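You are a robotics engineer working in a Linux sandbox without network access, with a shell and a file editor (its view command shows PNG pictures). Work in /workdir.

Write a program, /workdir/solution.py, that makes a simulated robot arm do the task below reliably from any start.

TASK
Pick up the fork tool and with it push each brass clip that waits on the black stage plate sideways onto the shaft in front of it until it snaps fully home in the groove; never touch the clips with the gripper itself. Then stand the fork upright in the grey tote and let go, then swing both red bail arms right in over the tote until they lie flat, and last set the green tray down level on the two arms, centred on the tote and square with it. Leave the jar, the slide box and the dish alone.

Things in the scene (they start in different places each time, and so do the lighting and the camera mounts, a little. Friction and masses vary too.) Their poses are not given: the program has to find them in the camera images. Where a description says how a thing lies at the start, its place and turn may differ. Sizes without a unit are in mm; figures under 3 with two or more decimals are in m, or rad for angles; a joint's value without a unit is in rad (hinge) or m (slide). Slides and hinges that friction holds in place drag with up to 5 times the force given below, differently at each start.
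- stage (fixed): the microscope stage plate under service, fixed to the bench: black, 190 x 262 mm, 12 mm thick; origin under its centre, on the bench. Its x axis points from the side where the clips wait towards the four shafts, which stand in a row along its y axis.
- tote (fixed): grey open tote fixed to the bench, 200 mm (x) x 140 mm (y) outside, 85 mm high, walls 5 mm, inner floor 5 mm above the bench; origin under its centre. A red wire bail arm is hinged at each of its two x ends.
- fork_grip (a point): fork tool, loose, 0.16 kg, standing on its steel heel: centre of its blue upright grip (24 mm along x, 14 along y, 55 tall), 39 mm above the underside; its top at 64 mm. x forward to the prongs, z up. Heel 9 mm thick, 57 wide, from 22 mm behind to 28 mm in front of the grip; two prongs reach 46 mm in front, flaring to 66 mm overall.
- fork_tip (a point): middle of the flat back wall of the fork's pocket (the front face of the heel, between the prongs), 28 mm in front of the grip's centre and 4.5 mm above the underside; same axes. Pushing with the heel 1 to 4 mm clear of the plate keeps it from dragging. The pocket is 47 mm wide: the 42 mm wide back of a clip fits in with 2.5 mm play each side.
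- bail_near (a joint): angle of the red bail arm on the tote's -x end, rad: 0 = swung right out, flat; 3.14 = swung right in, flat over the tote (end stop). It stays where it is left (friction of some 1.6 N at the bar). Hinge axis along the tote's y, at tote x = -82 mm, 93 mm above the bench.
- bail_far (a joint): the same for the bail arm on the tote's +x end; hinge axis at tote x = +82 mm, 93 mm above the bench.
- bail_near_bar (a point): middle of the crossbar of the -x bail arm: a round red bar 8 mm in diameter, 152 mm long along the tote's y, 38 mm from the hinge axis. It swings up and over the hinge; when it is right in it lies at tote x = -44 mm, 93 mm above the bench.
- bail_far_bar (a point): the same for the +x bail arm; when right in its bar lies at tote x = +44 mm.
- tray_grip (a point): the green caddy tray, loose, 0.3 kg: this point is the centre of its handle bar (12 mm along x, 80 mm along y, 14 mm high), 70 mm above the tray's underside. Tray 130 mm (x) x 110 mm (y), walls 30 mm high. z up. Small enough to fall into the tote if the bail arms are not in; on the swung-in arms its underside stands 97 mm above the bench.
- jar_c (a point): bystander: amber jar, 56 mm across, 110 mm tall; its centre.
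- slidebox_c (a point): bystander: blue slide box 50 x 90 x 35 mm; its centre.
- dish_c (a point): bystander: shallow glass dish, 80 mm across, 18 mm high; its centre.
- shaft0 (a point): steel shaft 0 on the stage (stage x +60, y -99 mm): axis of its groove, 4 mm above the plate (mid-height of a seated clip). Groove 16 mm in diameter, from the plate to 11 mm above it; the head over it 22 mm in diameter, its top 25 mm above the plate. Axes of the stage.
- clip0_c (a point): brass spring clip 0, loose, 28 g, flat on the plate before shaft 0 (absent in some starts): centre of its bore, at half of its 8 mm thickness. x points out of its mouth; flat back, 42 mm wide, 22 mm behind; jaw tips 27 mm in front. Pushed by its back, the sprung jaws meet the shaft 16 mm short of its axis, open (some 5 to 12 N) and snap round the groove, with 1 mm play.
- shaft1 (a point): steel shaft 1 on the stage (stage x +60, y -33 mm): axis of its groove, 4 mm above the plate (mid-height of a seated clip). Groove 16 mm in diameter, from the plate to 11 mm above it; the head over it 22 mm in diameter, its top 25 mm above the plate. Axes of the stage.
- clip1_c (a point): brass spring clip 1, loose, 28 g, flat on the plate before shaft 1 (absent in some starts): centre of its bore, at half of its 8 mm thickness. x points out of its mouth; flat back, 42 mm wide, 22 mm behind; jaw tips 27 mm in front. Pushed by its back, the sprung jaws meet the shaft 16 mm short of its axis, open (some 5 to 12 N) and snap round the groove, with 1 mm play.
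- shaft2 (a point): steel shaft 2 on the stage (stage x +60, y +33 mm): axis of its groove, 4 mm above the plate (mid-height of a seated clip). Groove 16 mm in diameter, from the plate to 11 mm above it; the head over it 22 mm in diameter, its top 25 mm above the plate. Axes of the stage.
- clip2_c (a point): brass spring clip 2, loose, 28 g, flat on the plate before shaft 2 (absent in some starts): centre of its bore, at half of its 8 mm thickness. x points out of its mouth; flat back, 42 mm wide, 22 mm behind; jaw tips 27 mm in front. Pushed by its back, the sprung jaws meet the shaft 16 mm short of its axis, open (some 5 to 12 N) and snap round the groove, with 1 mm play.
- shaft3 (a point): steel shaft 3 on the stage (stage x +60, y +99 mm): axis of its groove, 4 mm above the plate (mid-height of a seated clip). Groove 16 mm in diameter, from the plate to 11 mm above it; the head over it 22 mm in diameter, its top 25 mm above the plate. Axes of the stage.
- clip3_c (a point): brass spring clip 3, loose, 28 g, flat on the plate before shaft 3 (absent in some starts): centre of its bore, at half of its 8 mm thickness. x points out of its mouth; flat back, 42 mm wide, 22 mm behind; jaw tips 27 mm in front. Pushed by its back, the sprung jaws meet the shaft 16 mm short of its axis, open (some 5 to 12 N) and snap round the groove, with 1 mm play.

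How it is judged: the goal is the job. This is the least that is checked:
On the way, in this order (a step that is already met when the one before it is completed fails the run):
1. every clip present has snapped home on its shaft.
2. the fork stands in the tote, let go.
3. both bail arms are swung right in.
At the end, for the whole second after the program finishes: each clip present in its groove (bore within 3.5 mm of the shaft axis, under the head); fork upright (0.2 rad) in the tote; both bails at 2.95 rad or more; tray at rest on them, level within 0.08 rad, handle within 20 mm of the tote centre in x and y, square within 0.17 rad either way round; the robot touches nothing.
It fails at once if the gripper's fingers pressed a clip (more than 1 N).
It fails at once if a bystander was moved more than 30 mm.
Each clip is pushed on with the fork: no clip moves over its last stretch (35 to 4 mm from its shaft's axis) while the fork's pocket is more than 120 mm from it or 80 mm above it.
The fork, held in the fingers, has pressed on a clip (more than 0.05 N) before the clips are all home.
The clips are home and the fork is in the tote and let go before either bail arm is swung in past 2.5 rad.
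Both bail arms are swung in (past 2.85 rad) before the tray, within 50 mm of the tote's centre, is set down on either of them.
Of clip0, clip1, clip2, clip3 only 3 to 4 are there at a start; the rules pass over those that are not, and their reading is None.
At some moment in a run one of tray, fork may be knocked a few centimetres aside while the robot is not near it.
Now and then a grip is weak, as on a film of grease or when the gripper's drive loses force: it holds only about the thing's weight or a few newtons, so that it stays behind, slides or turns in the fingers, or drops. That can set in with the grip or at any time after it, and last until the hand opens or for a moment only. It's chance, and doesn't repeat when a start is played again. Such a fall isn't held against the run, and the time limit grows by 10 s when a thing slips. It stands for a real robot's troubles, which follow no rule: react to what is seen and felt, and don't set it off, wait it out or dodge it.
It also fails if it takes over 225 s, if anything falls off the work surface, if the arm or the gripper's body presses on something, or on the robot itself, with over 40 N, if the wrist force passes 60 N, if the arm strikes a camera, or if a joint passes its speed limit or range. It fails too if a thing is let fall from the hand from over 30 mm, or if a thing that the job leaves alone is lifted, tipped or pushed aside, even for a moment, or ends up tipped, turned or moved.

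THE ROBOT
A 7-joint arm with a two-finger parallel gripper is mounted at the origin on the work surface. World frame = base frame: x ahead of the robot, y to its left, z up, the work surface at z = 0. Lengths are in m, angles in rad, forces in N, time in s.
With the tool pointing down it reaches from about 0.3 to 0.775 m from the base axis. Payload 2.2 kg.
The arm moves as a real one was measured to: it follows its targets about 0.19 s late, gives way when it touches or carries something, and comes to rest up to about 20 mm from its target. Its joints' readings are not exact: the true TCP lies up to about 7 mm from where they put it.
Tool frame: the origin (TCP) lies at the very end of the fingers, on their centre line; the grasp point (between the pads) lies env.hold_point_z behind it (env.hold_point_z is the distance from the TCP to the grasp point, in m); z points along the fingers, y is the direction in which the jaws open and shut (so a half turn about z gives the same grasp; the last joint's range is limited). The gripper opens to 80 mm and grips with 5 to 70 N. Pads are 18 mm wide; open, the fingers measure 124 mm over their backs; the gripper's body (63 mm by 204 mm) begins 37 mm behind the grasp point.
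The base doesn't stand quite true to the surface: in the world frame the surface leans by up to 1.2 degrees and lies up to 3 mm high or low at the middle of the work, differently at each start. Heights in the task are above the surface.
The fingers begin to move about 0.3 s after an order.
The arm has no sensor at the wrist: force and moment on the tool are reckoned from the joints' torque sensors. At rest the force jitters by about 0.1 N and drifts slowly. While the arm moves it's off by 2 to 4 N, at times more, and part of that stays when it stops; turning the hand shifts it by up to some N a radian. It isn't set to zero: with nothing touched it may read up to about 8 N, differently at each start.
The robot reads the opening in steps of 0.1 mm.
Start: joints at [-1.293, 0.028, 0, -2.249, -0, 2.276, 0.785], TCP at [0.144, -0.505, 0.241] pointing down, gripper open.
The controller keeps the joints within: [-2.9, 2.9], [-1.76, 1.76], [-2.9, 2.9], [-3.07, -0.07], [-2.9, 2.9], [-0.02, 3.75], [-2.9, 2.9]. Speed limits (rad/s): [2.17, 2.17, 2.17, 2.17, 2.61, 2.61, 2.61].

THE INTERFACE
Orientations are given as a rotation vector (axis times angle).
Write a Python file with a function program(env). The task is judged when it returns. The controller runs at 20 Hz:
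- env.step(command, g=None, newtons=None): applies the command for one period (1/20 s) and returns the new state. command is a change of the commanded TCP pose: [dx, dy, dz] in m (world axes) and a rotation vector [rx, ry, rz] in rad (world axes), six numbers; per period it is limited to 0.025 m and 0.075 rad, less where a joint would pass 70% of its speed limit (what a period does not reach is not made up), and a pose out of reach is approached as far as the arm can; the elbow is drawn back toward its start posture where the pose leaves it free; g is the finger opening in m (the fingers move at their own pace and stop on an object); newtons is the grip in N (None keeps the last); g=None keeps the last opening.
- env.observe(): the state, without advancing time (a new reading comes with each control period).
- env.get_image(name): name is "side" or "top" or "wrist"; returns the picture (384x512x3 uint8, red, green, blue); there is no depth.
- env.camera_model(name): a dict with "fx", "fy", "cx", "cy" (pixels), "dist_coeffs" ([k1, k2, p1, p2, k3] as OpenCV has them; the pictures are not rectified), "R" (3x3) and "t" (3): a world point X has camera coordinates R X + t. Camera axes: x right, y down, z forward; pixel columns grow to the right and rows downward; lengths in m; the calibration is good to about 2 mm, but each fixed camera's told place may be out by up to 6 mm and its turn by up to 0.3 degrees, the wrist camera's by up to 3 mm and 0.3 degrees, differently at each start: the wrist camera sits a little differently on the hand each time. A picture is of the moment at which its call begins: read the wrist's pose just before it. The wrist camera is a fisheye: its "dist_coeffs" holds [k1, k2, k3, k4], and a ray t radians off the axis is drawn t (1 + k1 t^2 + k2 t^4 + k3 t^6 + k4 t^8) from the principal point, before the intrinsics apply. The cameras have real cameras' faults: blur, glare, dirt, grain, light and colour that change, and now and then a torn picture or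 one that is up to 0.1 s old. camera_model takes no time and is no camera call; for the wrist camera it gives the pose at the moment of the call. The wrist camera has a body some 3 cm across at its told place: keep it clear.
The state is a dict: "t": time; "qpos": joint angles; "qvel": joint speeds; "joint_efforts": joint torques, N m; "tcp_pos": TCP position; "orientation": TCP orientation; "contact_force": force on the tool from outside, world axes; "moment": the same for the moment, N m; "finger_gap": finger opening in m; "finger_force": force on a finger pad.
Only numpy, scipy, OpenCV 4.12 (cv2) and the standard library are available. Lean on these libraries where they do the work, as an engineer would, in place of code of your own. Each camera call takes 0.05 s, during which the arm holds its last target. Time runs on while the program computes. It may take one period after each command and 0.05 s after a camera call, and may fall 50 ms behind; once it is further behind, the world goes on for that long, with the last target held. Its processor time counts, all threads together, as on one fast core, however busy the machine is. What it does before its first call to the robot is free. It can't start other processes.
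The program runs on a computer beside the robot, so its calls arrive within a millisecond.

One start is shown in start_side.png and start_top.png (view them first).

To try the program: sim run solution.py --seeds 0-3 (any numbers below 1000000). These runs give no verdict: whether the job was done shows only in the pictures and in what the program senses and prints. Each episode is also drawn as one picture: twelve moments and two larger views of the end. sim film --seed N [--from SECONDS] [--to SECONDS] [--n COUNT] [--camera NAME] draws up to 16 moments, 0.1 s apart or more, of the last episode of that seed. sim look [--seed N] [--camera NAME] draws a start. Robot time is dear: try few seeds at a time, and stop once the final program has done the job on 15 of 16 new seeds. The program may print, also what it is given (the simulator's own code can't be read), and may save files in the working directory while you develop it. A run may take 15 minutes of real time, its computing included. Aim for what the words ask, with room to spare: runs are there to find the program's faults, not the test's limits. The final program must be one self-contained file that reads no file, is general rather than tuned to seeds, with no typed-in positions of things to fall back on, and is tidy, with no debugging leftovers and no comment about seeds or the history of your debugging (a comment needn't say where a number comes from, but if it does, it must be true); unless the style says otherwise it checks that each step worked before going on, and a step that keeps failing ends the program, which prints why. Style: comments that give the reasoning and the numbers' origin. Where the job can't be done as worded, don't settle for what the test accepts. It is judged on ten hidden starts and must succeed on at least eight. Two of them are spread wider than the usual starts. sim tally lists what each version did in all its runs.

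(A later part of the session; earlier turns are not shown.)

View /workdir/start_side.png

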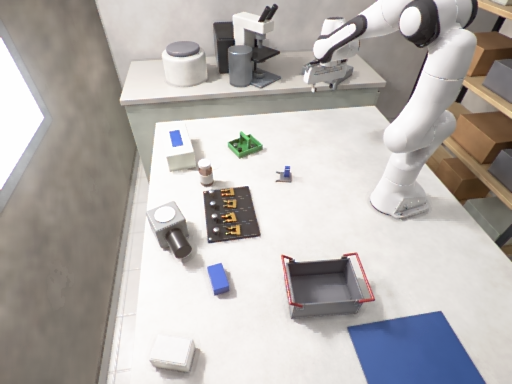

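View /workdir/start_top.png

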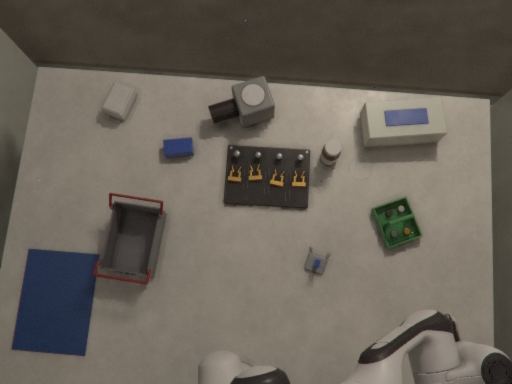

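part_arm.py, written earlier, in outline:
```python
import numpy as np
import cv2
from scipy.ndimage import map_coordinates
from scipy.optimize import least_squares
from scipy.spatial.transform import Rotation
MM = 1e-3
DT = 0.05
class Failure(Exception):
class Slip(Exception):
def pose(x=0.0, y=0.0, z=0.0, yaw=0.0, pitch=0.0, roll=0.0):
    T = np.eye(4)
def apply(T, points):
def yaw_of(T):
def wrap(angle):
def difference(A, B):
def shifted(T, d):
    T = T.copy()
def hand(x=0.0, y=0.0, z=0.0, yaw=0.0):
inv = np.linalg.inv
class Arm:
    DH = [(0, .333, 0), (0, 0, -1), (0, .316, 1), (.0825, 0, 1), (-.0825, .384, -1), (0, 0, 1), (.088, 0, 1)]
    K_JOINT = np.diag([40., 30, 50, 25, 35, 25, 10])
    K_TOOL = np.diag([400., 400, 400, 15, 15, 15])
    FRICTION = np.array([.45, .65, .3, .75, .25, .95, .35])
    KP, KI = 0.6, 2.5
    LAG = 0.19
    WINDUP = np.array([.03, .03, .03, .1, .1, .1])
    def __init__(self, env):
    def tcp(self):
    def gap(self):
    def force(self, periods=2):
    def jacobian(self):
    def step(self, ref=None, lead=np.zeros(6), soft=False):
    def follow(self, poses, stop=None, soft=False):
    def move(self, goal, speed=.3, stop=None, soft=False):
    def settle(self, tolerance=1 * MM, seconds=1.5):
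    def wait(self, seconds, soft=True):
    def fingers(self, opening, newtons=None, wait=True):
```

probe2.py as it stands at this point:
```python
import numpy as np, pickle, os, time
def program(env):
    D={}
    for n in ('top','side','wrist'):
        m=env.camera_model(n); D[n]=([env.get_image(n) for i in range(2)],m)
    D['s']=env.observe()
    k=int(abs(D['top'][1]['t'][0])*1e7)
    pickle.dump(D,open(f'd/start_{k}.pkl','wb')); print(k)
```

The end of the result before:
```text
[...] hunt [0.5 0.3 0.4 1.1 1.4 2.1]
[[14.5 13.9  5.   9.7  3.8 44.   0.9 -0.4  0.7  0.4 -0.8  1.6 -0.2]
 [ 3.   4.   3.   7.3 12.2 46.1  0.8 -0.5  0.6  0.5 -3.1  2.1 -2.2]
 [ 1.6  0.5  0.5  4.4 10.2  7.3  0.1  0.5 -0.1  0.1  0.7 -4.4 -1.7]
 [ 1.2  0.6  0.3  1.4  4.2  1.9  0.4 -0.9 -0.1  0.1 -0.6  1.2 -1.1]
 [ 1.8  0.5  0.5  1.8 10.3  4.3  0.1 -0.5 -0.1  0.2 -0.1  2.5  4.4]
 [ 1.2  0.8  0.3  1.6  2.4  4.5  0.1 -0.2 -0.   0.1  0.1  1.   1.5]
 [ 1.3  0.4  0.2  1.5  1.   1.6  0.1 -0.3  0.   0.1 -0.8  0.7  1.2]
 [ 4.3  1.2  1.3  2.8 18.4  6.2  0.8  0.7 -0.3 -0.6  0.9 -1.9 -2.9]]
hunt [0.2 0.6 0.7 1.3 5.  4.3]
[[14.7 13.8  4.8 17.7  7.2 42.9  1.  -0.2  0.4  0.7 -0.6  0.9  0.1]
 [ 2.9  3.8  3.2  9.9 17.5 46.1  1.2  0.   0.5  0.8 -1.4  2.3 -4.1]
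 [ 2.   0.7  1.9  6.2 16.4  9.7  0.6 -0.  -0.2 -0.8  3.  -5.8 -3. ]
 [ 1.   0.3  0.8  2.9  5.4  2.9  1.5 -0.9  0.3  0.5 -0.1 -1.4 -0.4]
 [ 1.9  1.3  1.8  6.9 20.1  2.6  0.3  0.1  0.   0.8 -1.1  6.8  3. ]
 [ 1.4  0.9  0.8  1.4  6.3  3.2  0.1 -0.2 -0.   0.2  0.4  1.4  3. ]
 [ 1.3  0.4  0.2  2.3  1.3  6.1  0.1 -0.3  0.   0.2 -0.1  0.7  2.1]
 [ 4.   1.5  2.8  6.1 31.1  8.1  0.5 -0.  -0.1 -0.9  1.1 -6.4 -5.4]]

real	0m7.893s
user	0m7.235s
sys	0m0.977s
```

```bash
cd /workdir; cat > part_vis.py <<'E'
from part_arm import *
# ---------------------------------------------------------------- pictures

# How much a white-balanced pixel looks like each material.
COLOURS = {
    "green": lambda r, g, b: g - np.maximum(r, b),
    "red": lambda r, g, b: r - g - np.abs(g - b),
    "blue": lambda r, g, b: b - (r + g) / 2,
    "brass": lambda r, g, b: np.minimum(r, g) - b,
    "light": lambda r, g, b: (r + g + b) / 3,
    "dark": lambda r, g, b: -(r + g + b) / 3,
}


class View:
    """A picture taken at rest, with its camera's calibration."""

    def __init__(self, frames, model, fisheye, tcp):
        # The median of three frames outvotes a torn or an old one and lessens the grain.
        a, b, c = frames
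        image = np.maximum(np.minimum(a, b), np.minimum(np.maximum(a, b), c)).astype(np.float32)
        # Most of every picture is grey or white, so its median colour is that of the light.
        self.image = image / np.median(image[::4, ::4].reshape(-1, 3), axis=0).astype(np.float32)
        self.R, self.t = np.array(model["R"]), np.array(model["t"])
        self.focal, self.centre = np.array([model["fx"], model["fy"]]), np.array([model["cx"], model["cy"]])
        self.k, self.fisheye, self.tcp = np.array(model["dist_coeffs"]), fisheye, tcp
        self.eye = -self.R.T @ self.t
        self.maps = {}

    def map(self, colour):
        if colour not in self.maps:
            self.maps[colour] = cv2.GaussianBlur(COLOURS[colour](*cv2.split(self.image)), (0, 0), .7)
        return self.maps[colour]

    def project(self, points):
        """Pixels of an array of world points, of any shape."""
        p = points @ self.R.T + self.t
        k = self.k
        if self.fisheye:    # written out, because cv2.fisheye folds rays past 90 degrees back into the picture
            r = np.hypot(p[..., :1], p[..., 1:2]) + 1e-12
            t = np.arctan2(r, p[..., 2:])
            return p[..., :2] / r * t * np.polyval([k[3], k[2], k[1], k[0], 1], t * t) * self.focal + self.centre
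        K = np.array([[self.focal[0], 0, self.centre[0]], [0, self.focal[1], self.centre[1]], [0, 0, 1]])
        pixels = cv2.projectPoints(p.reshape(-1, 3), np.zeros(3), np.zeros(3), K, k)[0]
        return pixels.reshape(p.shape[:-1] + (2,))

    def sample(self, colour, pixels):
        return map_coordinates(self.map(colour), [pixels[..., 1], pixels[..., 0]], order=1, mode="nearest")

    def plan(self, colour, frame, half_x, half_y, cell):
        """The colour map as seen square-on in the x-y plane of a frame: x down the rows, y along them."""
        x, y = np.arange(-half_x, half_x + cell / 2, cell), np.arange(-half_y, half_y + cell / 2, cell)
        points = apply(frame, np.stack(np.broadcast_arrays(x[:, None], y, 0.0), axis=-1))
        return self.sample(colour, self.project(points)), points

    def hidden(self, points):
        """Which world points the hand's body keeps from the wrist camera."""
        if not self.fisheye:
            return np.zeros(len(points), bool)
        to_tool = inv(self.tcp)
        return HAND_BODY.blocks(apply(to_tool, self.eye), apply(to_tool, points))


# ---------------------------------------------------------------- shapes

class Shape:
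    """A rigid thing made of boxes, each given in mm as (x, y, z ranges[, turn about its own middle])."""

    def __init__(self, boxes, spacing):
        self.poses = [pose(*(np.mean(b[:3], axis=1) * MM), *b[3:]) for b in boxes]
        self.halves = [np.ptp(b[:3], axis=1) * MM / 2 for b in boxes]
        self.inverses = [inv(T) for T in self.poses]
        rows = []       # a point on an edge, the edge's direction, and the normals of its two faces
        for T, half in zip(self.poses, self.halves):
            for a, b, c in ((0, 1, 2), (1, 2, 0), (2, 0, 1)):
                n = max(1, int(2 * half[a] / (spacing * MM)))
                for along in (np.arange(n) + .5) / n * 2 - 1:
                    for sb, sc in ((1, 1), (1, -1), (-1, 1), (-1, -1)):
                        u, v, w = T[:3, a], sb * T[:3, b], sc * T[:3, c]
                        rows.append((T[:3, 3] + along * half[a] * u + half[b] * v + half[c] * w, u, v, w))
        self.points, self.tangents, self.face1, self.face2 = np.array(rows).transpose(1, 0, 2)

    def blocks(self, eye, points, reach=1.0):
        """Whether the rays from the eye meet a box within reach times the way to each point."""
        hit = np.zeros(len(points), bool)
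        for T, half in zip(self.inverses, self.halves):
            origin = apply(T, eye)
            rays = apply(T, points) - origin + 1e-12
            a, b = (-half - origin) / rays, (half - origin) / rays
            near, far = np.minimum(a, b).max(axis=1), np.maximum(a, b).min(axis=1)
            hit |= (near < far) & (far > 0) & (near < reach)
        return hit

    def outline(self, eye):
        """Points of the silhouette seen from the eye, and unit vectors pointing out of it."""
        rays = self.points - eye
        on = np.sum(rays * self.face1, axis=1) * np.sum(rays * self.face2, axis=1) < 0
        out = np.cross(rays[on], self.tangents[on])
        out *= np.sign(np.sum(out * (self.face1 + self.face2)[on], axis=1, keepdims=True))
        out /= np.linalg.norm(out, axis=1, keepdims=True)
        free = ~self.blocks(eye, self.points[on] + 1.5 * MM * out, np.inf)
        return self.points[on][free], self.tangents[on][free], out[free]


def mirrored(boxes):
    """The boxes and their mirror images in y."""
    return boxes + [(b[0], (-b[1][1], -b[1][0]), b[2], *(-a for a in b[3:])) for b in boxes]


# Sizes are the task's; what it does not give was measured in squared-up wrist pictures.
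HAND_BODY = Shape([((-33, 33), (-104, 104), (-130, -44))], 500)
PLATE = Shape([((-95, 95), (-131, 131), (0, 12))], 7)
CLIP = Shape([((-22, -9), (-21, 21), (0, 8))]
             + mirrored([((-9, 9.5), (9.5, 17), (0, 8)), ((5.5, 27), (9, 13.5), (0, 8), .36)]), 2.5)
GRIP = Shape([((-12, 12), (-7, 7), (9, 64))], 2.5)
HEEL = Shape([((-22, 28), (-28.5, 28.5), (0, 9))]
             + mirrored([((28, 34), (23.5, 28.5), (0, 9)), ((33, 46), (26, 31), (0, 9), .38)]), 3)
TRAY = Shape([((-65, 65), (-55, 55), (0, 30)), ((-6, 6), (-40, 40), (63, 77))], 5)
TOTE = Shape([((-100, 100), (-70, 70), (0, 85))], 8)


# ---------------------------------------------------------------- the overhead look

BENCH = pose(.52, 0, 0)     # middle of the area that the overhead pictures are searched in
CELL = 4 * MM


def overhead(view, colour, height):
    """Plan of all the bench the arm can reach, with broad glare and tints of the light taken out."""
    plan, points = view.plan(colour, shifted(BENCH, [0, 0, height]), .34, .68, CELL)
    if colour != "light":
        plan = cv2.morphologyEx(plan, cv2.MORPH_TOPHAT, np.ones((45, 45)))
    return plan, points


def blobs(plan, points, floor):
    """World points of each patch that stands out of a plan, largest first."""
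    count, labels = cv2.connectedComponents((plan > floor).astype(np.uint8))
    return sorted((points[labels == i] for i in range(1, count)), key=len, reverse=True)


def box_of(points):
    """Centre, sides (long first) and the long side's heading of the least rectangle round points."""
    centre, sides, angle = cv2.minAreaRect(points[:, :2].astype(np.float32))
    heading = np.radians(angle) + (np.pi / 2 if sides[1] > sides[0] else 0)
    return np.array(centre), sorted(sides, reverse=True), wrap(2 * heading) / 2
E
cat > t5.py <<'E'
from part_vis import *
import pickle
ids=open('d/ids.txt').read().split()
rows=[]
for k in ids:
    D=pickle.load(open(f'd/start_{k}.pkl','rb'));f,m=D['top'];v=View([f[0],f[1],f[1]],m,False,None)
    P={c:overhead(v,c,h)[0] for c,h in (('red',.1),('green',.03),('blue',.05),('brass',.02))}
    print(k,{c:np.round([np.percentile(p,90),np.sort(p.ravel())[-20],p.max()],2).tolist() for c,p in P.items()})
    im=np.dstack([P['blue'],P['green']+P['brass'],P['red']+P['brass']])*500
    rows.append(np.clip(im,0,255).astype(np.uint8)[::-1,::-1])
cv2.imwrite('m.png',cv2.resize(np.vstack([np.hstack(rows[i:i+4]) for i in range(0,16,4)]),None,fx=1.45,fy=1.45))
W=[pickle.load(open(f'd/start_{k}.pkl','rb'))['wrist'][0][0][220:290,180:390,::-1] for k in ids]
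cv2.imwrite('m1.png',cv2.resize(np.vstack([np.hstack(W[i:i+2]) for i in range(0,10,2)]),None,fx=4.5,fy=4.5,interpolation=cv2.INTER_CUBIC))
E
python3 t5.py
```

View /workdir/m.png

View /workdir/m1.png

```text
390536 {'red': [0.03999999910593033, 0.4699999988079071, 0.5299999713897705], 'green': [0.07000000029802322, 0.28999999165534973, 0.30000001192092896], 'blue': [0.05000000074505806, 0.5899999737739563, 0.6000000238418579], 'brass': [0.029999999329447746, 0.4300000071525574, 0.46000000834465027]}
144357 {'red': [0.05999999865889549, 0.5199999809265137, 0.5299999713897705], 'green': [0.07000000029802322, 0.3199999928474426, 0.3400000035762787], 'blue': [0.05000000074505806, 0.5899999737739563, 0.5899999737739563], 'brass': [0.029999999329447746, 0.5199999809265137, 0.5299999713897705]}
53796 {'red': [0.05000000074505806, 0.46000000834465027, 0.5699999928474426], 'green': [0.07000000029802322, 0.4399999976158142, 0.44999998807907104], 'blue': [0.05000000074505806, 0.5400000214576721, 0.5699999928474426], 'brass': [0.03999999910593033, 0.5899999737739563, 0.6000000238418579]}
377160 {'red': [0.07999999821186066, 0.44999998807907104, 0.5899999737739563], 'green': [0.10000000149011612, 0.36000001430511475, 0.3700000047683716], 'blue': [0.09000000357627869, 0.4699999988079071, 0.4699999988079071], 'brass': [0.05000000074505806, 0.47999998927116394, 0.47999998927116394]}
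719056 {'red': [0.05000000074505806, 0.5699999928474426, 0.5799999833106995], 'green': [0.07000000029802322, 0.4000000059604645, 0.44999998807907104], 'blue': [0.05999999865889549, 0.6100000143051147, 0.6200000047683716], 'brass': [0.03999999910593033, 0.5199999809265137, 0.5400000214576721]}
3578 {'red': [0.03999999910593033, 0.5099999904632568, 0.5099999904632568], 'green': [0.03999999910593033, 0.27000001072883606, 0.2800000011920929], 'blue': [0.03999999910593033, 0.47999998927116394, 0.49000000953674316], 'brass': [0.019999999552965164, 0.3400000035762787, 0.3499999940395355]}
662948 {'red': [0.07000000029802322, 0.5600000023841858, 0.6100000143051147], 'green': [0.09000000357627869, 0.44999998807907104, 0.46000000834465027], 'blue': [0.05999999865889549, 0.5699999928474426, 0.5899999737739563], 'brass': [0.05000000074505806, 0.5799999833106995, 0.5899999737739563]}
769386 {'red': [0.05000000074505806, 0.6000000238418579, 0.6200000047683716], 'green': [0.05000000074505806, 0.3199999928474426, 0.3700000047683716], 'blue': [0.05000000074505806, 0.6100000143051147, 0.6100000143051147], 'brass': [0.029999999329447746, 0.41999998688697815, 0.4399999976158142]}
169733 {'red': [0.05999999865889549, 0.6100000143051147, 0.6200000047683716], 'green': [0.10000000149011612, 0.4099999964237213, 0.4300000071525574], 'blue': [0.05000000074505806, 0.6299999952316284, 0.6399999856948853], 'brass': [0.029999999329447746, 0.44999998807907104, 0.4699999988079071]}
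203096 {'red': [0.09000000357627869, 0.46000000834465027, 0.5199999809265137], 'green': [0.10000000149011612, 0.4399999976158142, 0.46000000834465027], 'blue': [0.07999999821186066, 0.5600000023841858, 0.5799999833106995], 'brass': [0.05999999865889549, 0.6000000238418579, 0.6200000047683716]}
671794 {'red': [0.07999999821186066, 0.5199999809265137, 0.5299999713897705], 'green': [0.18000000715255737, 0.41999998688697815, 0.4300000071525574], 'blue': [0.07999999821186066, 0.6499999761581421, 0.6499999761581421], 'brass': [0.05999999865889549, 0.7200000286102295, 0.7200000286102295]}
541645 {'red': [0.07999999821186066, 0.6100000143051147, 0.6299999952316284], 'green': [0.07000000029802322, 0.25, 0.25999999046325684], 'blue': [0.07000000029802322, 0.5199999809265137, 0.5299999713897705], 'brass': [0.07999999821186066, 0.36000001430511475, 0.3700000047683716]}
123579 {'red': [0.03999999910593033, 0.6700000166893005, 0.6899999976158142], 'green': [0.12999999523162842, 0.36000001430511475, 0.36000001430511475], 'blue': [0.05000000074505806, 0.6399999856948853, 0.6499999761581421], 'brass': [0.029999999329447746, 0.38999998569488525, 0.6200000047683716]}
317662 {'red': [0.07000000029802322, 0.44999998807907104, 0.5299999713897705], 'green': [0.05999999865889549, 0.4099999964237213, 0.4300000071525574], 'blue': [0.05999999865889549, 0.5099999904632568, 0.5299999713897705], 'brass': [0.05000000074505806, 0.5699999928474426, 0.5699999928474426]}
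587421 {'red': [0.03999999910593033, 0.4699999988079071, 0.5299999713897705], 'green': [0.05999999865889549, 0.4300000071525574, 0.4399999976158142], 'blue': [0.03999999910593033, 0.5099999904632568, 0.5400000214576721], 'brass': [0.029999999329447746, 0.5799999833106995, 0.5899999737739563]}
420390 {'red': [0.03999999910593033, 0.5, 0.5099999904632568], 'green': [0.05000000074505806, 0.33000001311302185, 0.33000001311302185], 'blue': [0.03999999910593033, 0.5299999713897705, 0.5299999713897705], 'brass': [0.019999999552965164, 0.4000000059604645, 0.46000000834465027]}
```

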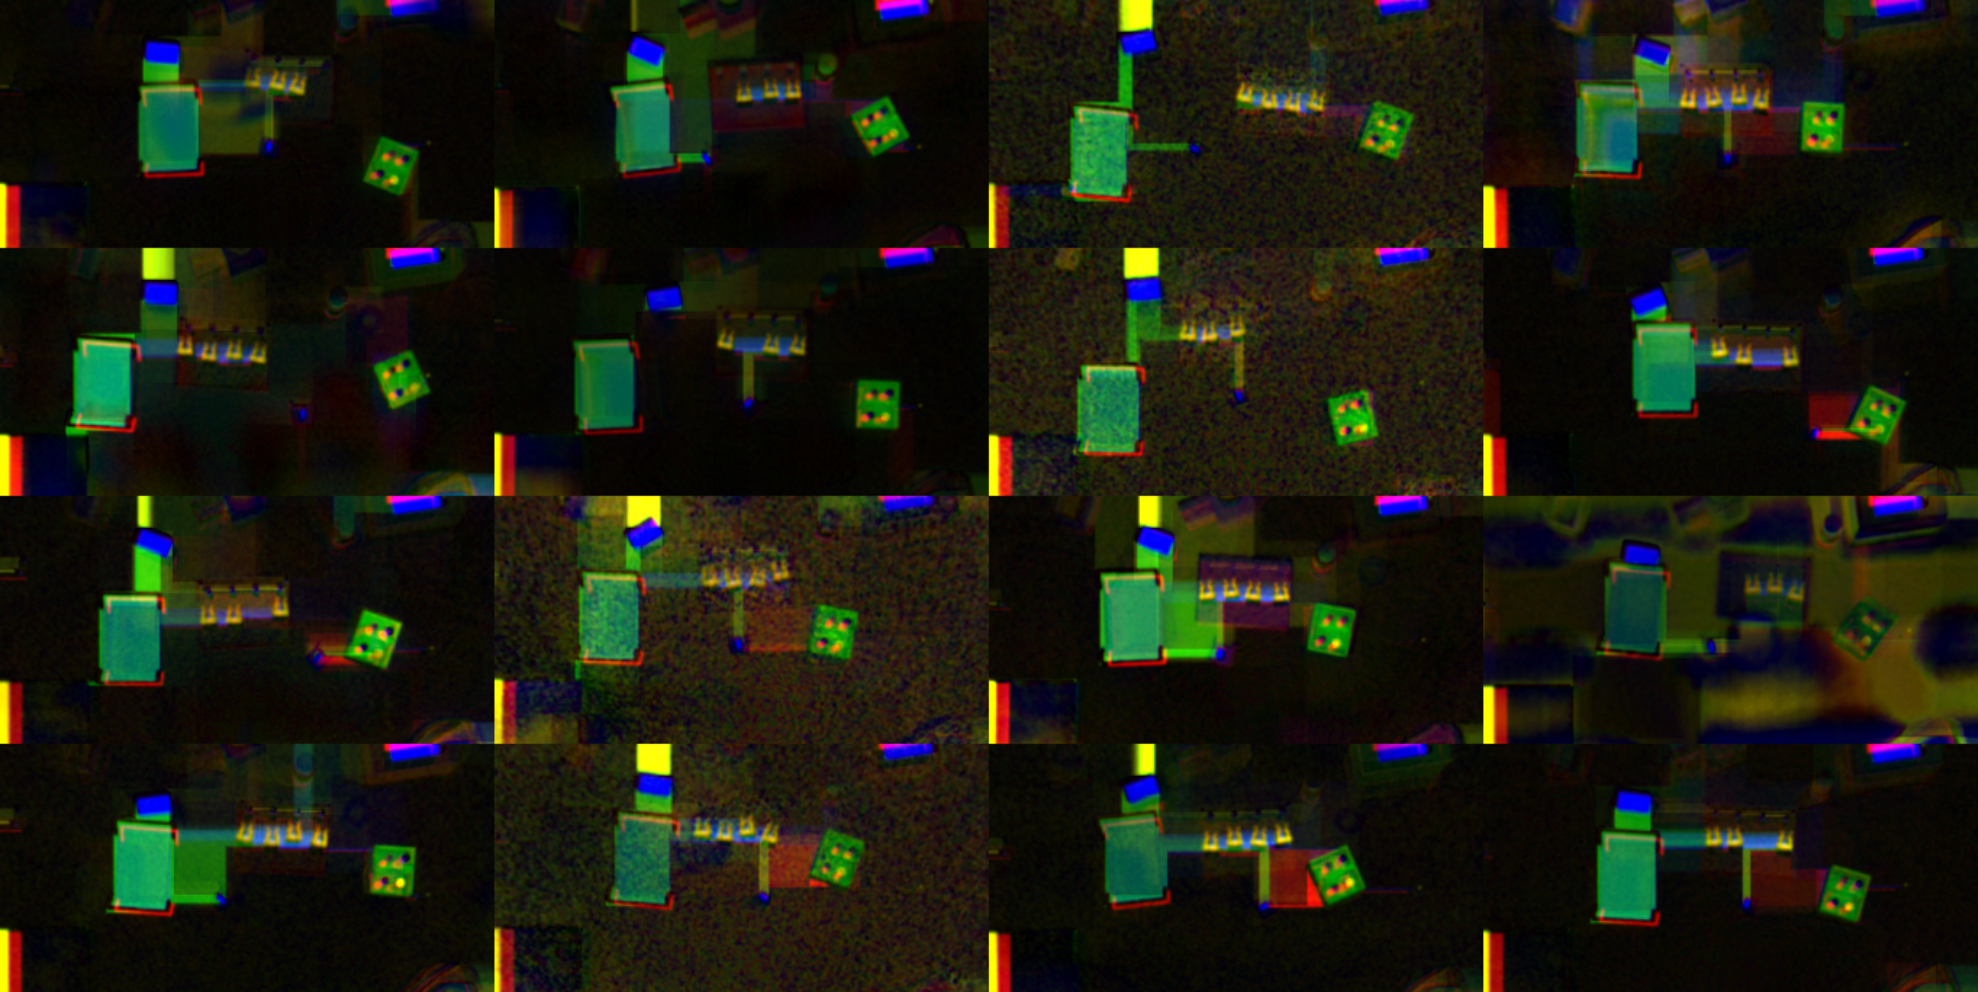

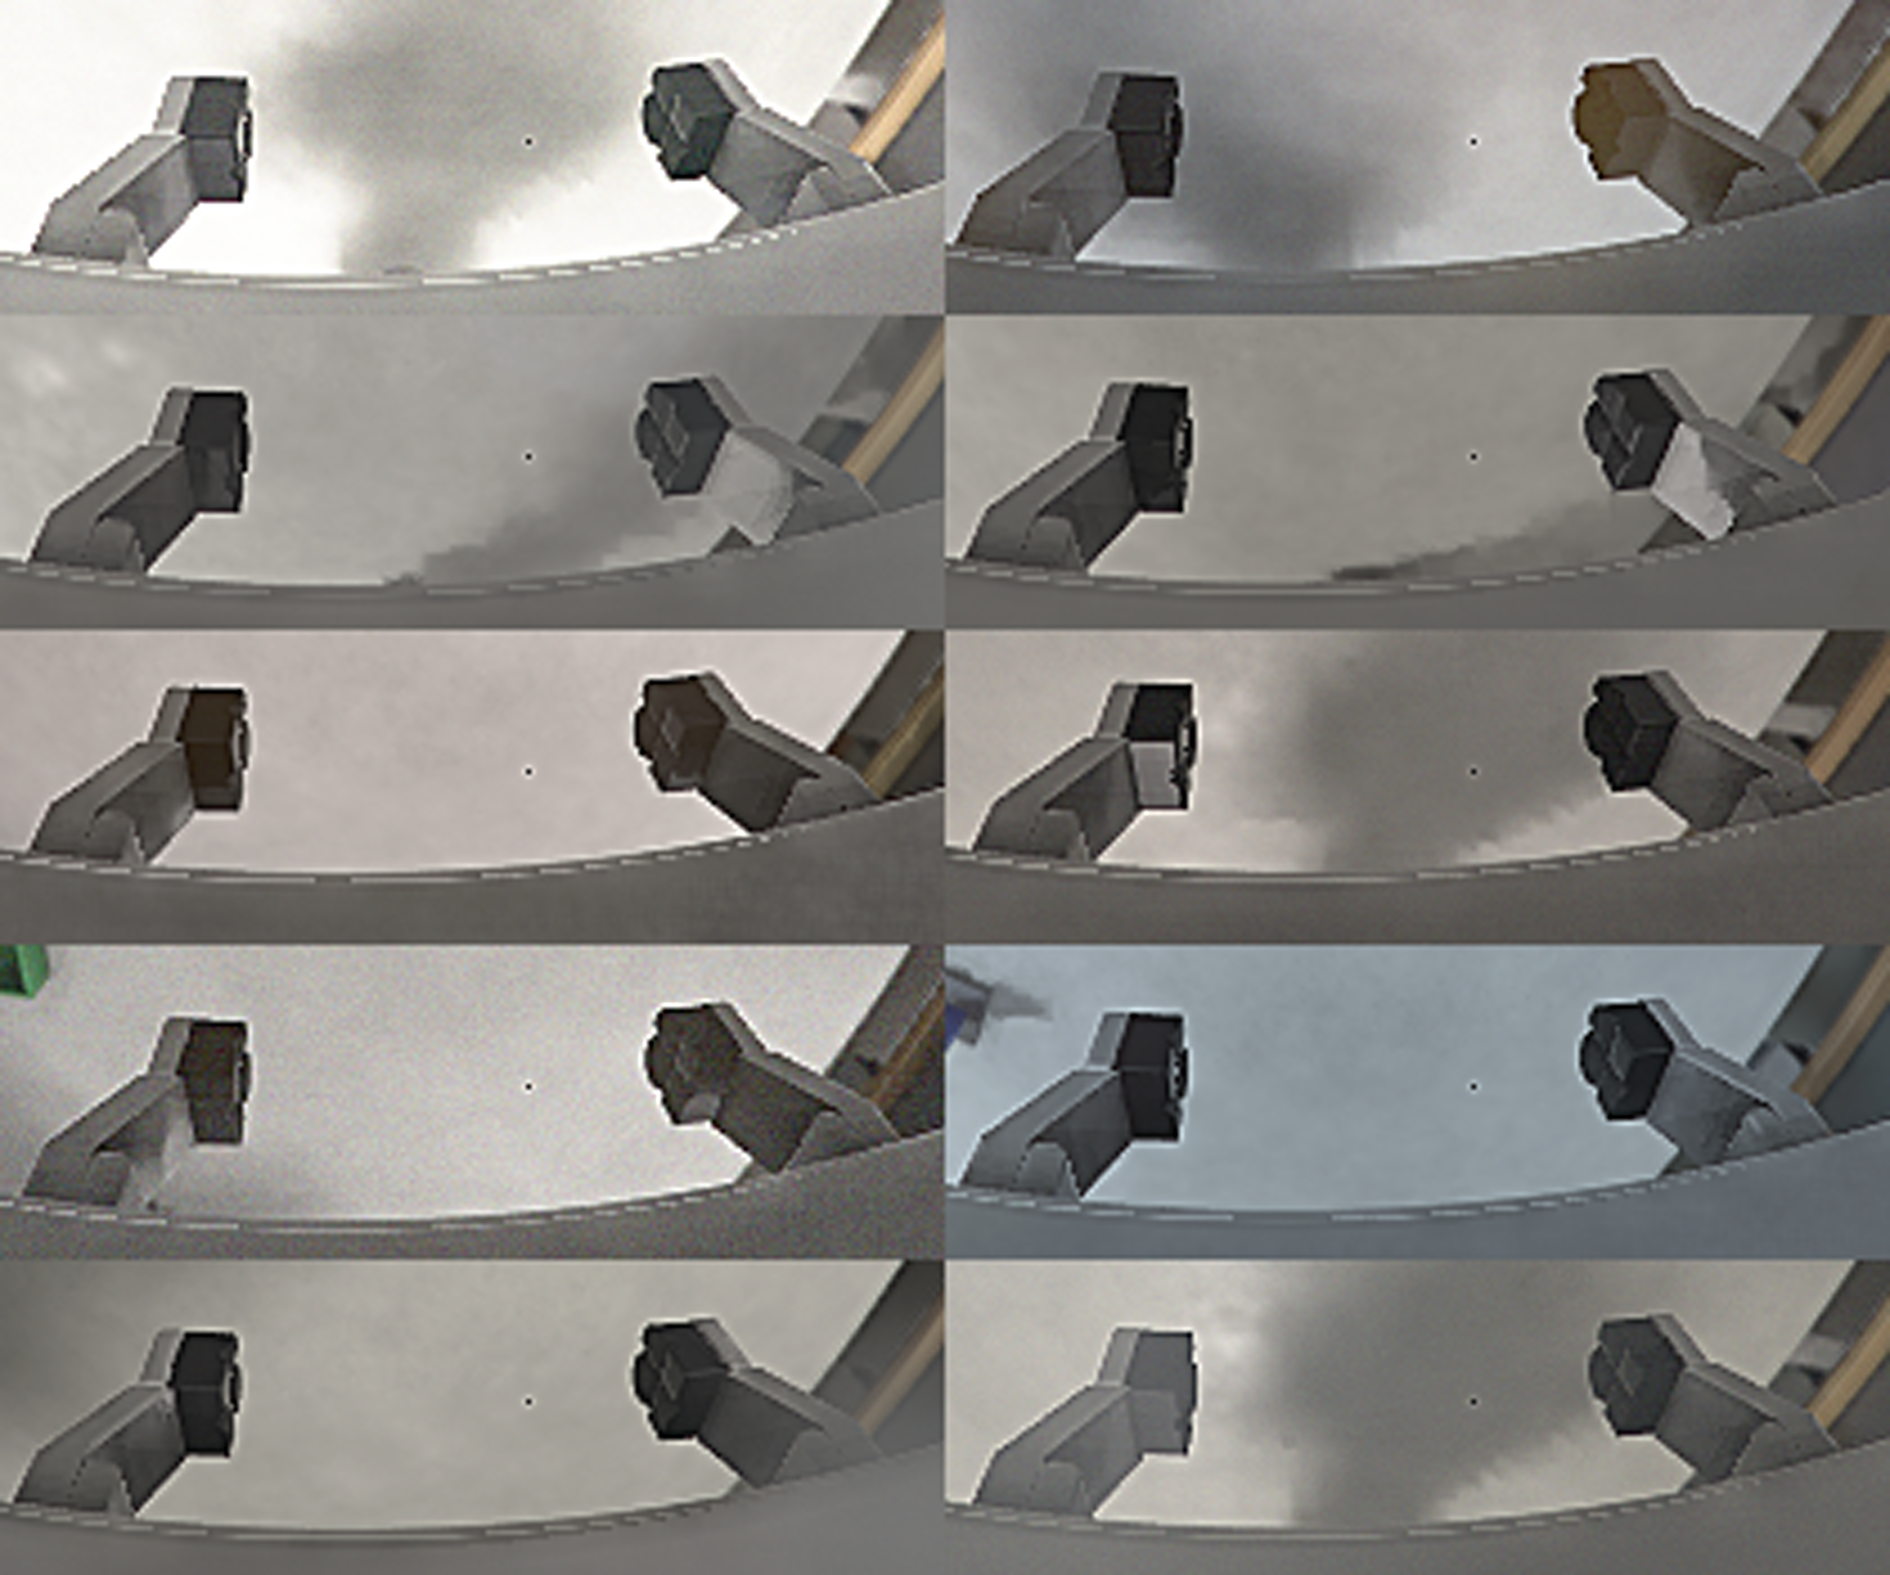

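```bash
cd /workdir; python3 - <<'E'
s=open('part_vis.py').read()
s=s[:s.index('# ---------------------------------------------------------------- the overhead look')]
s=s.replace('''def mirrored(boxes)''','''class Rods:
    """Round rods of one radius, each given by its two ends; all in mm."""

    def __init__(self, rods, radius, spacing):
        rows = []
        for a, b in np.array(rods) * MM:
            length = np.linalg.norm(b - a)
            rows += [(p, (b - a) / length) for p in np.linspace(a, b, int(length / (spacing * MM)))]
        self.points, self.tangents = np.array(rows).transpose(1, 0, 2)
        self.radius = radius * MM

    def outline(self, eye):
        out = np.cross(self.points - eye, self.tangents)
        out = np.vstack([out, -out])
        out /= np.linalg.norm(out, axis=1, keepdims=True)
        return np.tile(self.points, (2, 1)) + self.radius * out, np.tile(self.tangents, (2, 1)), out


def mirrored(boxes)''')
s=s.rstrip()+'''
BAIL = Rods([((38, -70, 0), (38, 70, 0)), ((8, 76, 0), (32, 76, 0)), ((8, -76, 0), (32, -76, 0))], 4, 4)
PADS = Shape(mirrored([((-9, 9), (40, 48), (-18, 0))]), 2)


# ---------------------------------------------------------------- fitting shapes to pictures

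def edges(view, shape, T, colour):
    """The visible outline of a shape at pose T: its points, their pixels and outward pixel normals."""
    points, tangents, out = shape.outline(apply(inv(T), view.eye))
    world = apply(T, [points, points + MM * tangents, points + MM * out])
    pixels, along, across = view.project(world)
    normals = (along - pixels) @ [[0, 1], [-1, 0]]
    normals *= np.sign(np.sum(normals * (across - pixels), axis=1, keepdims=True))
    normals /= np.linalg.norm(normals, axis=1, keepdims=True) + 1e-12
    seen = np.all((pixels > 3) & (pixels < (508, 380)), axis=1) & ~view.hidden(world[0])
    return points[seen], pixels[seen], normals[seen]


def fall(view, colour, pixels, normals, offsets):
    """How steeply the colour fades outward at the given offsets along each normal.
    "any" takes a change of brightness either way: steel mirrors whatever is round it."""
    line = pixels[:, None] + normals[:, None] * np.asarray(offsets)[:, None]
    half = .6 * normals[:, None]
    name = "light" if colour == "any" else colour
    drop = view.sample(name, line - half) - view.sample(name, line + half)
    return np.abs(drop) if colour == "any" else drop


def contrast(views, parts):
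    """Mean edge strength along the outlines: a score for telling rough poses apart."""
    total = 0.0
    for view in views:
        for shape, T, colour in parts:
            _, pixels, normals = edges(view, shape, T, colour)
            if len(pixels):
                total += np.mean(np.sqrt(np.maximum(fall(view, colour, pixels, normals, [-.7, 0, .7]).max(axis=1), 0)))
    return total


def fit(views, parts, start, spread, reaches=(8, 4, 2, 2)):
    """Moves the parameters of parts(p), a list of (shape, pose, colour), until the outlines lie on the
    pictures' edges. spread is how far each parameter may be expected to lie from start; reaches are the
    search distances in pixels. Returns the parameters and, for each part, the share of its outline
    that ended on an edge."""
    start, spread = np.array(start, float), np.array(spread, float)
    u = np.zeros(len(start))
    for reach in reaches:
        offsets = np.arange(-reach - .5, reach + 1, .5)
        matches = []
        for view in views:
            for i, (shape, T, colour) in enumerate(parts(start + spread * u)):
                points, pixels, normals = edges(view, shape, T, colour)
                if len(points) < 4:
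                    continue
                drop = fall(view, colour, pixels, normals, offsets)
                best = 1 + np.argmax((drop * (1 - .4 * (offsets / reach) ** 2))[:, 1:-1], axis=1)
                a, b, c = (drop[np.arange(len(best)), best + j] for j in (-1, 0, 1))
                offset = offsets[best] + np.clip(.25 * (a - c) / np.minimum(a - 2 * b + c, -1e-6), -.5, .5)
                # An edge counts fully once it is half as strong as the outline's better ones; grain gives 0.01.
                weight = np.clip(b / max(.5 * np.percentile(b, 75), .03), 0, 1) ** 2
                matches.append((view, i, points, pixels + normals * offset[:, None], normals, weight))
        if not matches:
            return start, np.zeros(len(parts(start)))

        def misses(u):
            now = parts(start + spread * u)
            return [np.sum((view.project(apply(now[i][1], points)) - target) * normals, axis=1)
                    for view, i, points, target, normals, _ in matches]

        def cost(u):
            # Cauchy loss on the edges, so that shadows and hidden stretches lose their pull.
            r, scale = np.concatenate(misses(u)), reach / 3
            return np.r_[weights * scale * np.sign(r) * np.sqrt(np.log1p((r / scale) ** 2)), u]

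        weights = np.concatenate([m[-1] for m in matches])
        u = least_squares(cost, u, diff_step=None, ftol=1e-3, max_nfev=6).x
    hits = [[] for _ in parts(start)]
    for miss, (_, i, *_, weight) in zip(misses(u), matches):
        hits[i].extend((np.abs(miss) < 1) & (weight > .3))
    return start + spread * u, np.array([np.mean(h) if h else 0.0 for h in hits])


def best_match(plan, points, draw, half, cell, yaws):
    """Slides and turns a template over a plan; draw(x, y) gives its value at points of its own frame.
    Returns the best normalised correlation at each cell and the yaw that gave it."""
    a = np.arange(-round(half / cell), round(half / cell) + 1) * cell
    x, y = np.meshgrid(a, a, indexing="ij")
    padded = cv2.copyMakeBorder(plan.astype(np.float32), *[len(a) // 2] * 4, cv2.BORDER_REPLICATE)
    scores = []
    for yaw in yaws:
        c, s = np.cos(yaw), np.sin(yaw)
        template = cv2.GaussianBlur(draw((c * x + s * y) / MM, (c * y - s * x) / MM).astype(np.float32), (0, 0), 1)
        scores.append(cv2.matchTemplate(padded, template / np.abs(template).sum(), cv2.TM_CCORR))
    return np.max(scores, axis=0), np.asarray(yaws)[np.argmax(scores, axis=0)]


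def block(x, y, half_x, half_y):
    return (np.abs(x) <= half_x) & (np.abs(y) <= half_y)


def against(inside, around):
    """Template that scores the mean inside a figure less the mean in the band around it."""
    around = around & ~inside
    return inside / inside.sum() - around / around.sum()


# ---------------------------------------------------------------- the overhead look

BENCH = pose(.52, 0, 0)     # middle of the area that the fixed cameras' pictures are searched in
CELL = 4 * MM


def overhead(view, colour, height):
    """Plan of all the bench the arm can reach, with broad tints of the light taken out."""
    plan, points = view.plan(colour, shifted(BENCH, [0, 0, height]), .34, .68, CELL)
    if colour != "dark":
        plan = cv2.morphologyEx(np.maximum(plan, 0), cv2.MORPH_TOPHAT, np.ones((45, 45)))
    return plan, points


def peak(score, yaws, points):
    i = np.unravel_index(np.argmax(score), score.shape)
    return pose(*points[i][:2], 0, yaws[i]), score[i]


def rough_stage(view):
    """A dark plate with a row of brass across its middle."""
    dark, points = overhead(view, "dark", 12 * MM)
    score, yaws = best_match(dark, points, lambda x, y: against(block(x, y, 95, 131), block(x, y, 111, 147)),
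                             .185, CELL, np.radians(np.arange(-88, 90, 4)))
    brass = cv2.blur(overhead(view, "brass", 20 * MM)[0], (35, 61))
    return peak(score * np.minimum(brass / brass.max(), .6), yaws, points)[0]


def rough_tote(view):
    """Two red bars, 152 mm long and, swung out, 200 to 240 mm apart, with their side arms."""
    red, points = overhead(view, "red", 105 * MM)
    score, yaws = best_match(
        red, points, lambda x, y: against(block(np.abs(x) - 112, y, 12, 80) | block(np.abs(x) - 97, np.abs(y) - 76, 15, 6),
                                          block(x, y, 140, 96)), .17, CELL, np.radians(np.arange(-88, 90, 4)))
    return peak(score, yaws, points)[0]


def rough_tray(view, height=0.0):
    green, points = overhead(view, "green", height + 25 * MM)
    score, yaws = best_match(green, points, lambda x, y: against(block(x, y, 65, 55), block(x, y, 81, 71)),
                             .11, CELL, np.radians(np.arange(-85, 91, 5)))
    return peak(score, yaws, points)


def rough_forks(view):
    """Places of small, lone patches of blue, the likeliest first. The slide box and other blue
    things are large, so they have more blue close by."""
    blue, points = overhead(view, "blue", 50 * MM)
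    ring = np.zeros((25, 25), np.uint8)
    cv2.circle(ring, (12, 12), 10, 1, 2)
    score = cv2.blur(blue, (4, 4)) - cv2.dilate(cv2.blur(blue, (3, 3)), ring)
    found = []
    for _ in range(3):
        i = np.unravel_index(np.argmax(score), score.shape)
        found.append((points[i][:2], score[i]))
        cv2.circle(score, (int(i[1]), int(i[0])), 12, -1, -1)
    return found
'''
open('part_vis.py','w').write(s)
E
cat > t5.py <<'E'
from part_vis import *
import pickle,time
np.set_printoptions(precision=3,suppress=True,linewidth=170)
ids=open('d/ids.txt').read().split()
f3=lambda T:np.r_[T[:2,3],yaw_of(T)]
P=[]
for n,k in enumerate(ids):
    D=pickle.load(open(f'd/start_{k}.pkl','rb'));f,m=D['top'];t=time.process_time();v=View([f[0],f[1],f[1]],m,False,None)
    tr=rough_tray(v)
    print(n,f3(rough_stage(v)),f3(rough_tote(v)),f3(tr[0]),round(tr[1],2),[(p,round(float(s),2)) for p,s in rough_forks(v)[:2]],round(time.process_time()-t,2))
    f,m=D['wrist'];s=D['s'];T=np.eye(4);T[:3,:3]=Rotation.from_rotvec(s['orientation']).as_matrix();T[:3,3]=s['tcp_pos']
    w=View([f[0],f[1],f[1]],m,True,T)
    p,q=fit([w],lambda p:[(PADS,T@pose(*p),'dark')],[0,0,0],[.003]*3,(4,3,2,2))
    P.append(np.r_[apply(inv(T),w.eye)*1e3,p*1e3,q])
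print(np.array(P),np.mean(P,0),np.std(P,0))
E
python3 t5.py
```

```text
0 [ 0.632 -0.12  -0.07 ] [0.496 0.204 0.07 ] [ 0.404 -0.4   -0.349] 0.07 [(array([ 0.46, -0.06]), 0.35), (array([ 0.84 , -0.424]), 0.08)] 0.83
1 [ 0.616 -0.044  0.07 ] [0.5   0.256 0.14 ] [ 0.516 -0.384  0.524] 0.08 [(array([0.428, 0.1  ]), 0.31), (array([0.716, 0.26 ]), 0.02)] 0.6
2 [ 0.588 -0.128 -0.07 ] [ 0.432  0.36  -0.07 ] [ 0.504 -0.416 -0.349] 0.08 [(array([0.452, 0.116]), 0.28), (array([0.34 , 0.452]), 0.04)] 0.36
3 [0.596 0.012 0.07 ] [ 0.492  0.32  -0.07 ] [ 0.512 -0.256 -0.087] 0.08 [(array([0.428, 0.008]), 0.28), (array([0.712, 0.204]), 0.04)] 0.35
4 [ 0.576  0.068 -0.07 ] [ 0.48  0.38 -0.07] [ 0.516 -0.42  -1.134] 0.07 [(array([ 0.408, -0.152]), 0.25), (array([0.636, 0.096]), 0.03)] 0.29
5 [ 0.608 -0.08  -0.07 ] [0.472 0.356 0.07 ] [ 0.432 -0.376 -0.087] 0.07 [(array([ 0.436, -0.016]), 0.3), (array([ 0.664, -0.088]), 0.03)] 0.3
6 [ 0.644  0.036 -0.07 ] [0.412 0.332 0.   ] [ 0.396 -0.324  0.262] 0.09 [(array([ 0.46 , -0.004]), 0.28), (array([0.332, 0.44 ]), 0.04)] 0.35
7 [ 0.568 -0.08  -0.07 ] [0.516 0.172 0.   ] [ 0.4   -0.408 -0.436] 0.08 [(array([ 0.352, -0.232]), 0.34), (array([ 0.636, -0.036]), 0.03)] 0.35
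8 [ 0.548 -0.012  0.07 ] [ 0.46   0.308 -0.07 ] [ 0.468 -0.352 -0.349] 0.1 [(array([ 0.416, -0.196]), 0.22), (array([0.6  , 0.108]), 0.08)] 0.34
9 [ 0.648 -0.012  0.07 ] [ 0.516  0.348 -0.07 ] [ 0.488 -0.256 -0.175] 0.08 [(array([0.452, 0.008]), 0.3), (array([0.7  , 0.088]), 0.03)] 0.31
10 [ 0.604 -0.02  -0.07 ] [0.516 0.276 0.07 ] [ 0.492 -0.264 -0.175] 0.1 [(array([0.428, 0.048]), 0.37), (array([0.332, 0.444]), 0.02)] 0.31
11 [ 0.612 -0.112 -0.07 ] [ 0.536  0.256 -0.07 ] [ 0.52  -0.392  0.96 ] 0.03 [(array([0.448, 0.056]), 0.24), (array([ 0.204, -0.66 ]), 0.05)] 0.4
12 [ 0.616 -0.096 -0.07 ] [ 0.512  0.276 -0.07 ] [ 0.516 -0.404 -0.087] 0.08 [(array([0.432, 0.072]), 0.33), (array([ 0.544, -0.428]), 0.06)] 0.32
13 [ 0.628  0.008 -0.07 ] [ 0.532  0.26  -0.07 ] [ 0.548 -0.268 -0.349] 0.07 [(array([ 0.44, -0.06]), 0.31), (array([ 0.24, -0.4 ]), 0.01)] 0.34
14 [ 0.604 -0.028  0.07 ] [0.528 0.272 0.14 ] [ 0.5   -0.28   0.436] 0.08 [(array([ 0.416, -0.076]), 0.31), (array([ 0.86 , -0.504]), 0.05)] 0.3
15 [ 0.6   -0.048 -0.07 ] [ 0.484  0.272 -0.07 ] [ 0.448 -0.316 -0.262] 0.07 [(array([ 0.424, -0.044]), 0.31), (array([ 0.472, -0.348]), 0.02)] 0.33
[[ 84.503 -22.506 -94.191  -0.105  -0.602  -4.835   0.684]
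 [ 84.473 -22.496 -94.123   3.245  -3.114  -3.467   0.458]
 [ 84.499 -22.517 -94.214  -0.655  -1.29   -3.728   0.675]
 [ 84.483 -22.507 -94.149   1.791  -1.452  -4.658   0.705]
 [ 84.498 -22.507 -94.179  -0.604  -1.385  -1.49    0.587]
 [ 84.489 -22.502 -94.157   0.714  -0.673  -1.983   0.583]
 [ 84.501 -22.518 -94.191  -1.744  -0.439  -5.176   0.611]
 [ 84.49  -22.515 -94.158   1.889  -2.442  -4.312   0.727]
 [ 84.481 -22.507 -94.172  -1.545  -2.759  -4.61    0.639]
 [ 84.503 -22.469 -94.164  -1.427  -0.214  -4.272   0.658]
 [ 84.51  -22.542 -94.193  -2.271  -3.419  -3.018   0.65 ]
 [ 84.495 -22.501 -94.166  -0.928  -1.039  -3.579   0.7  ]
 [ 84.502 -22.544 -94.194   2.789  -1.961  -5.346   0.727]
 [ 84.501 -22.495 -94.173   1.369  -0.237  -5.11    0.69 ]
 [ 84.478 -22.524 -94.145   0.252  -0.887  -4.135   0.69 ]
 [ 84.477 -22.498 -94.171  -0.224  -4.064  -5.483   0.632]] [ 84.493 -22.509 -94.171   0.159  -1.624  -4.075   0.651] [0.011 0.018 0.022 1.61  1.168 1.121 0.066]
```

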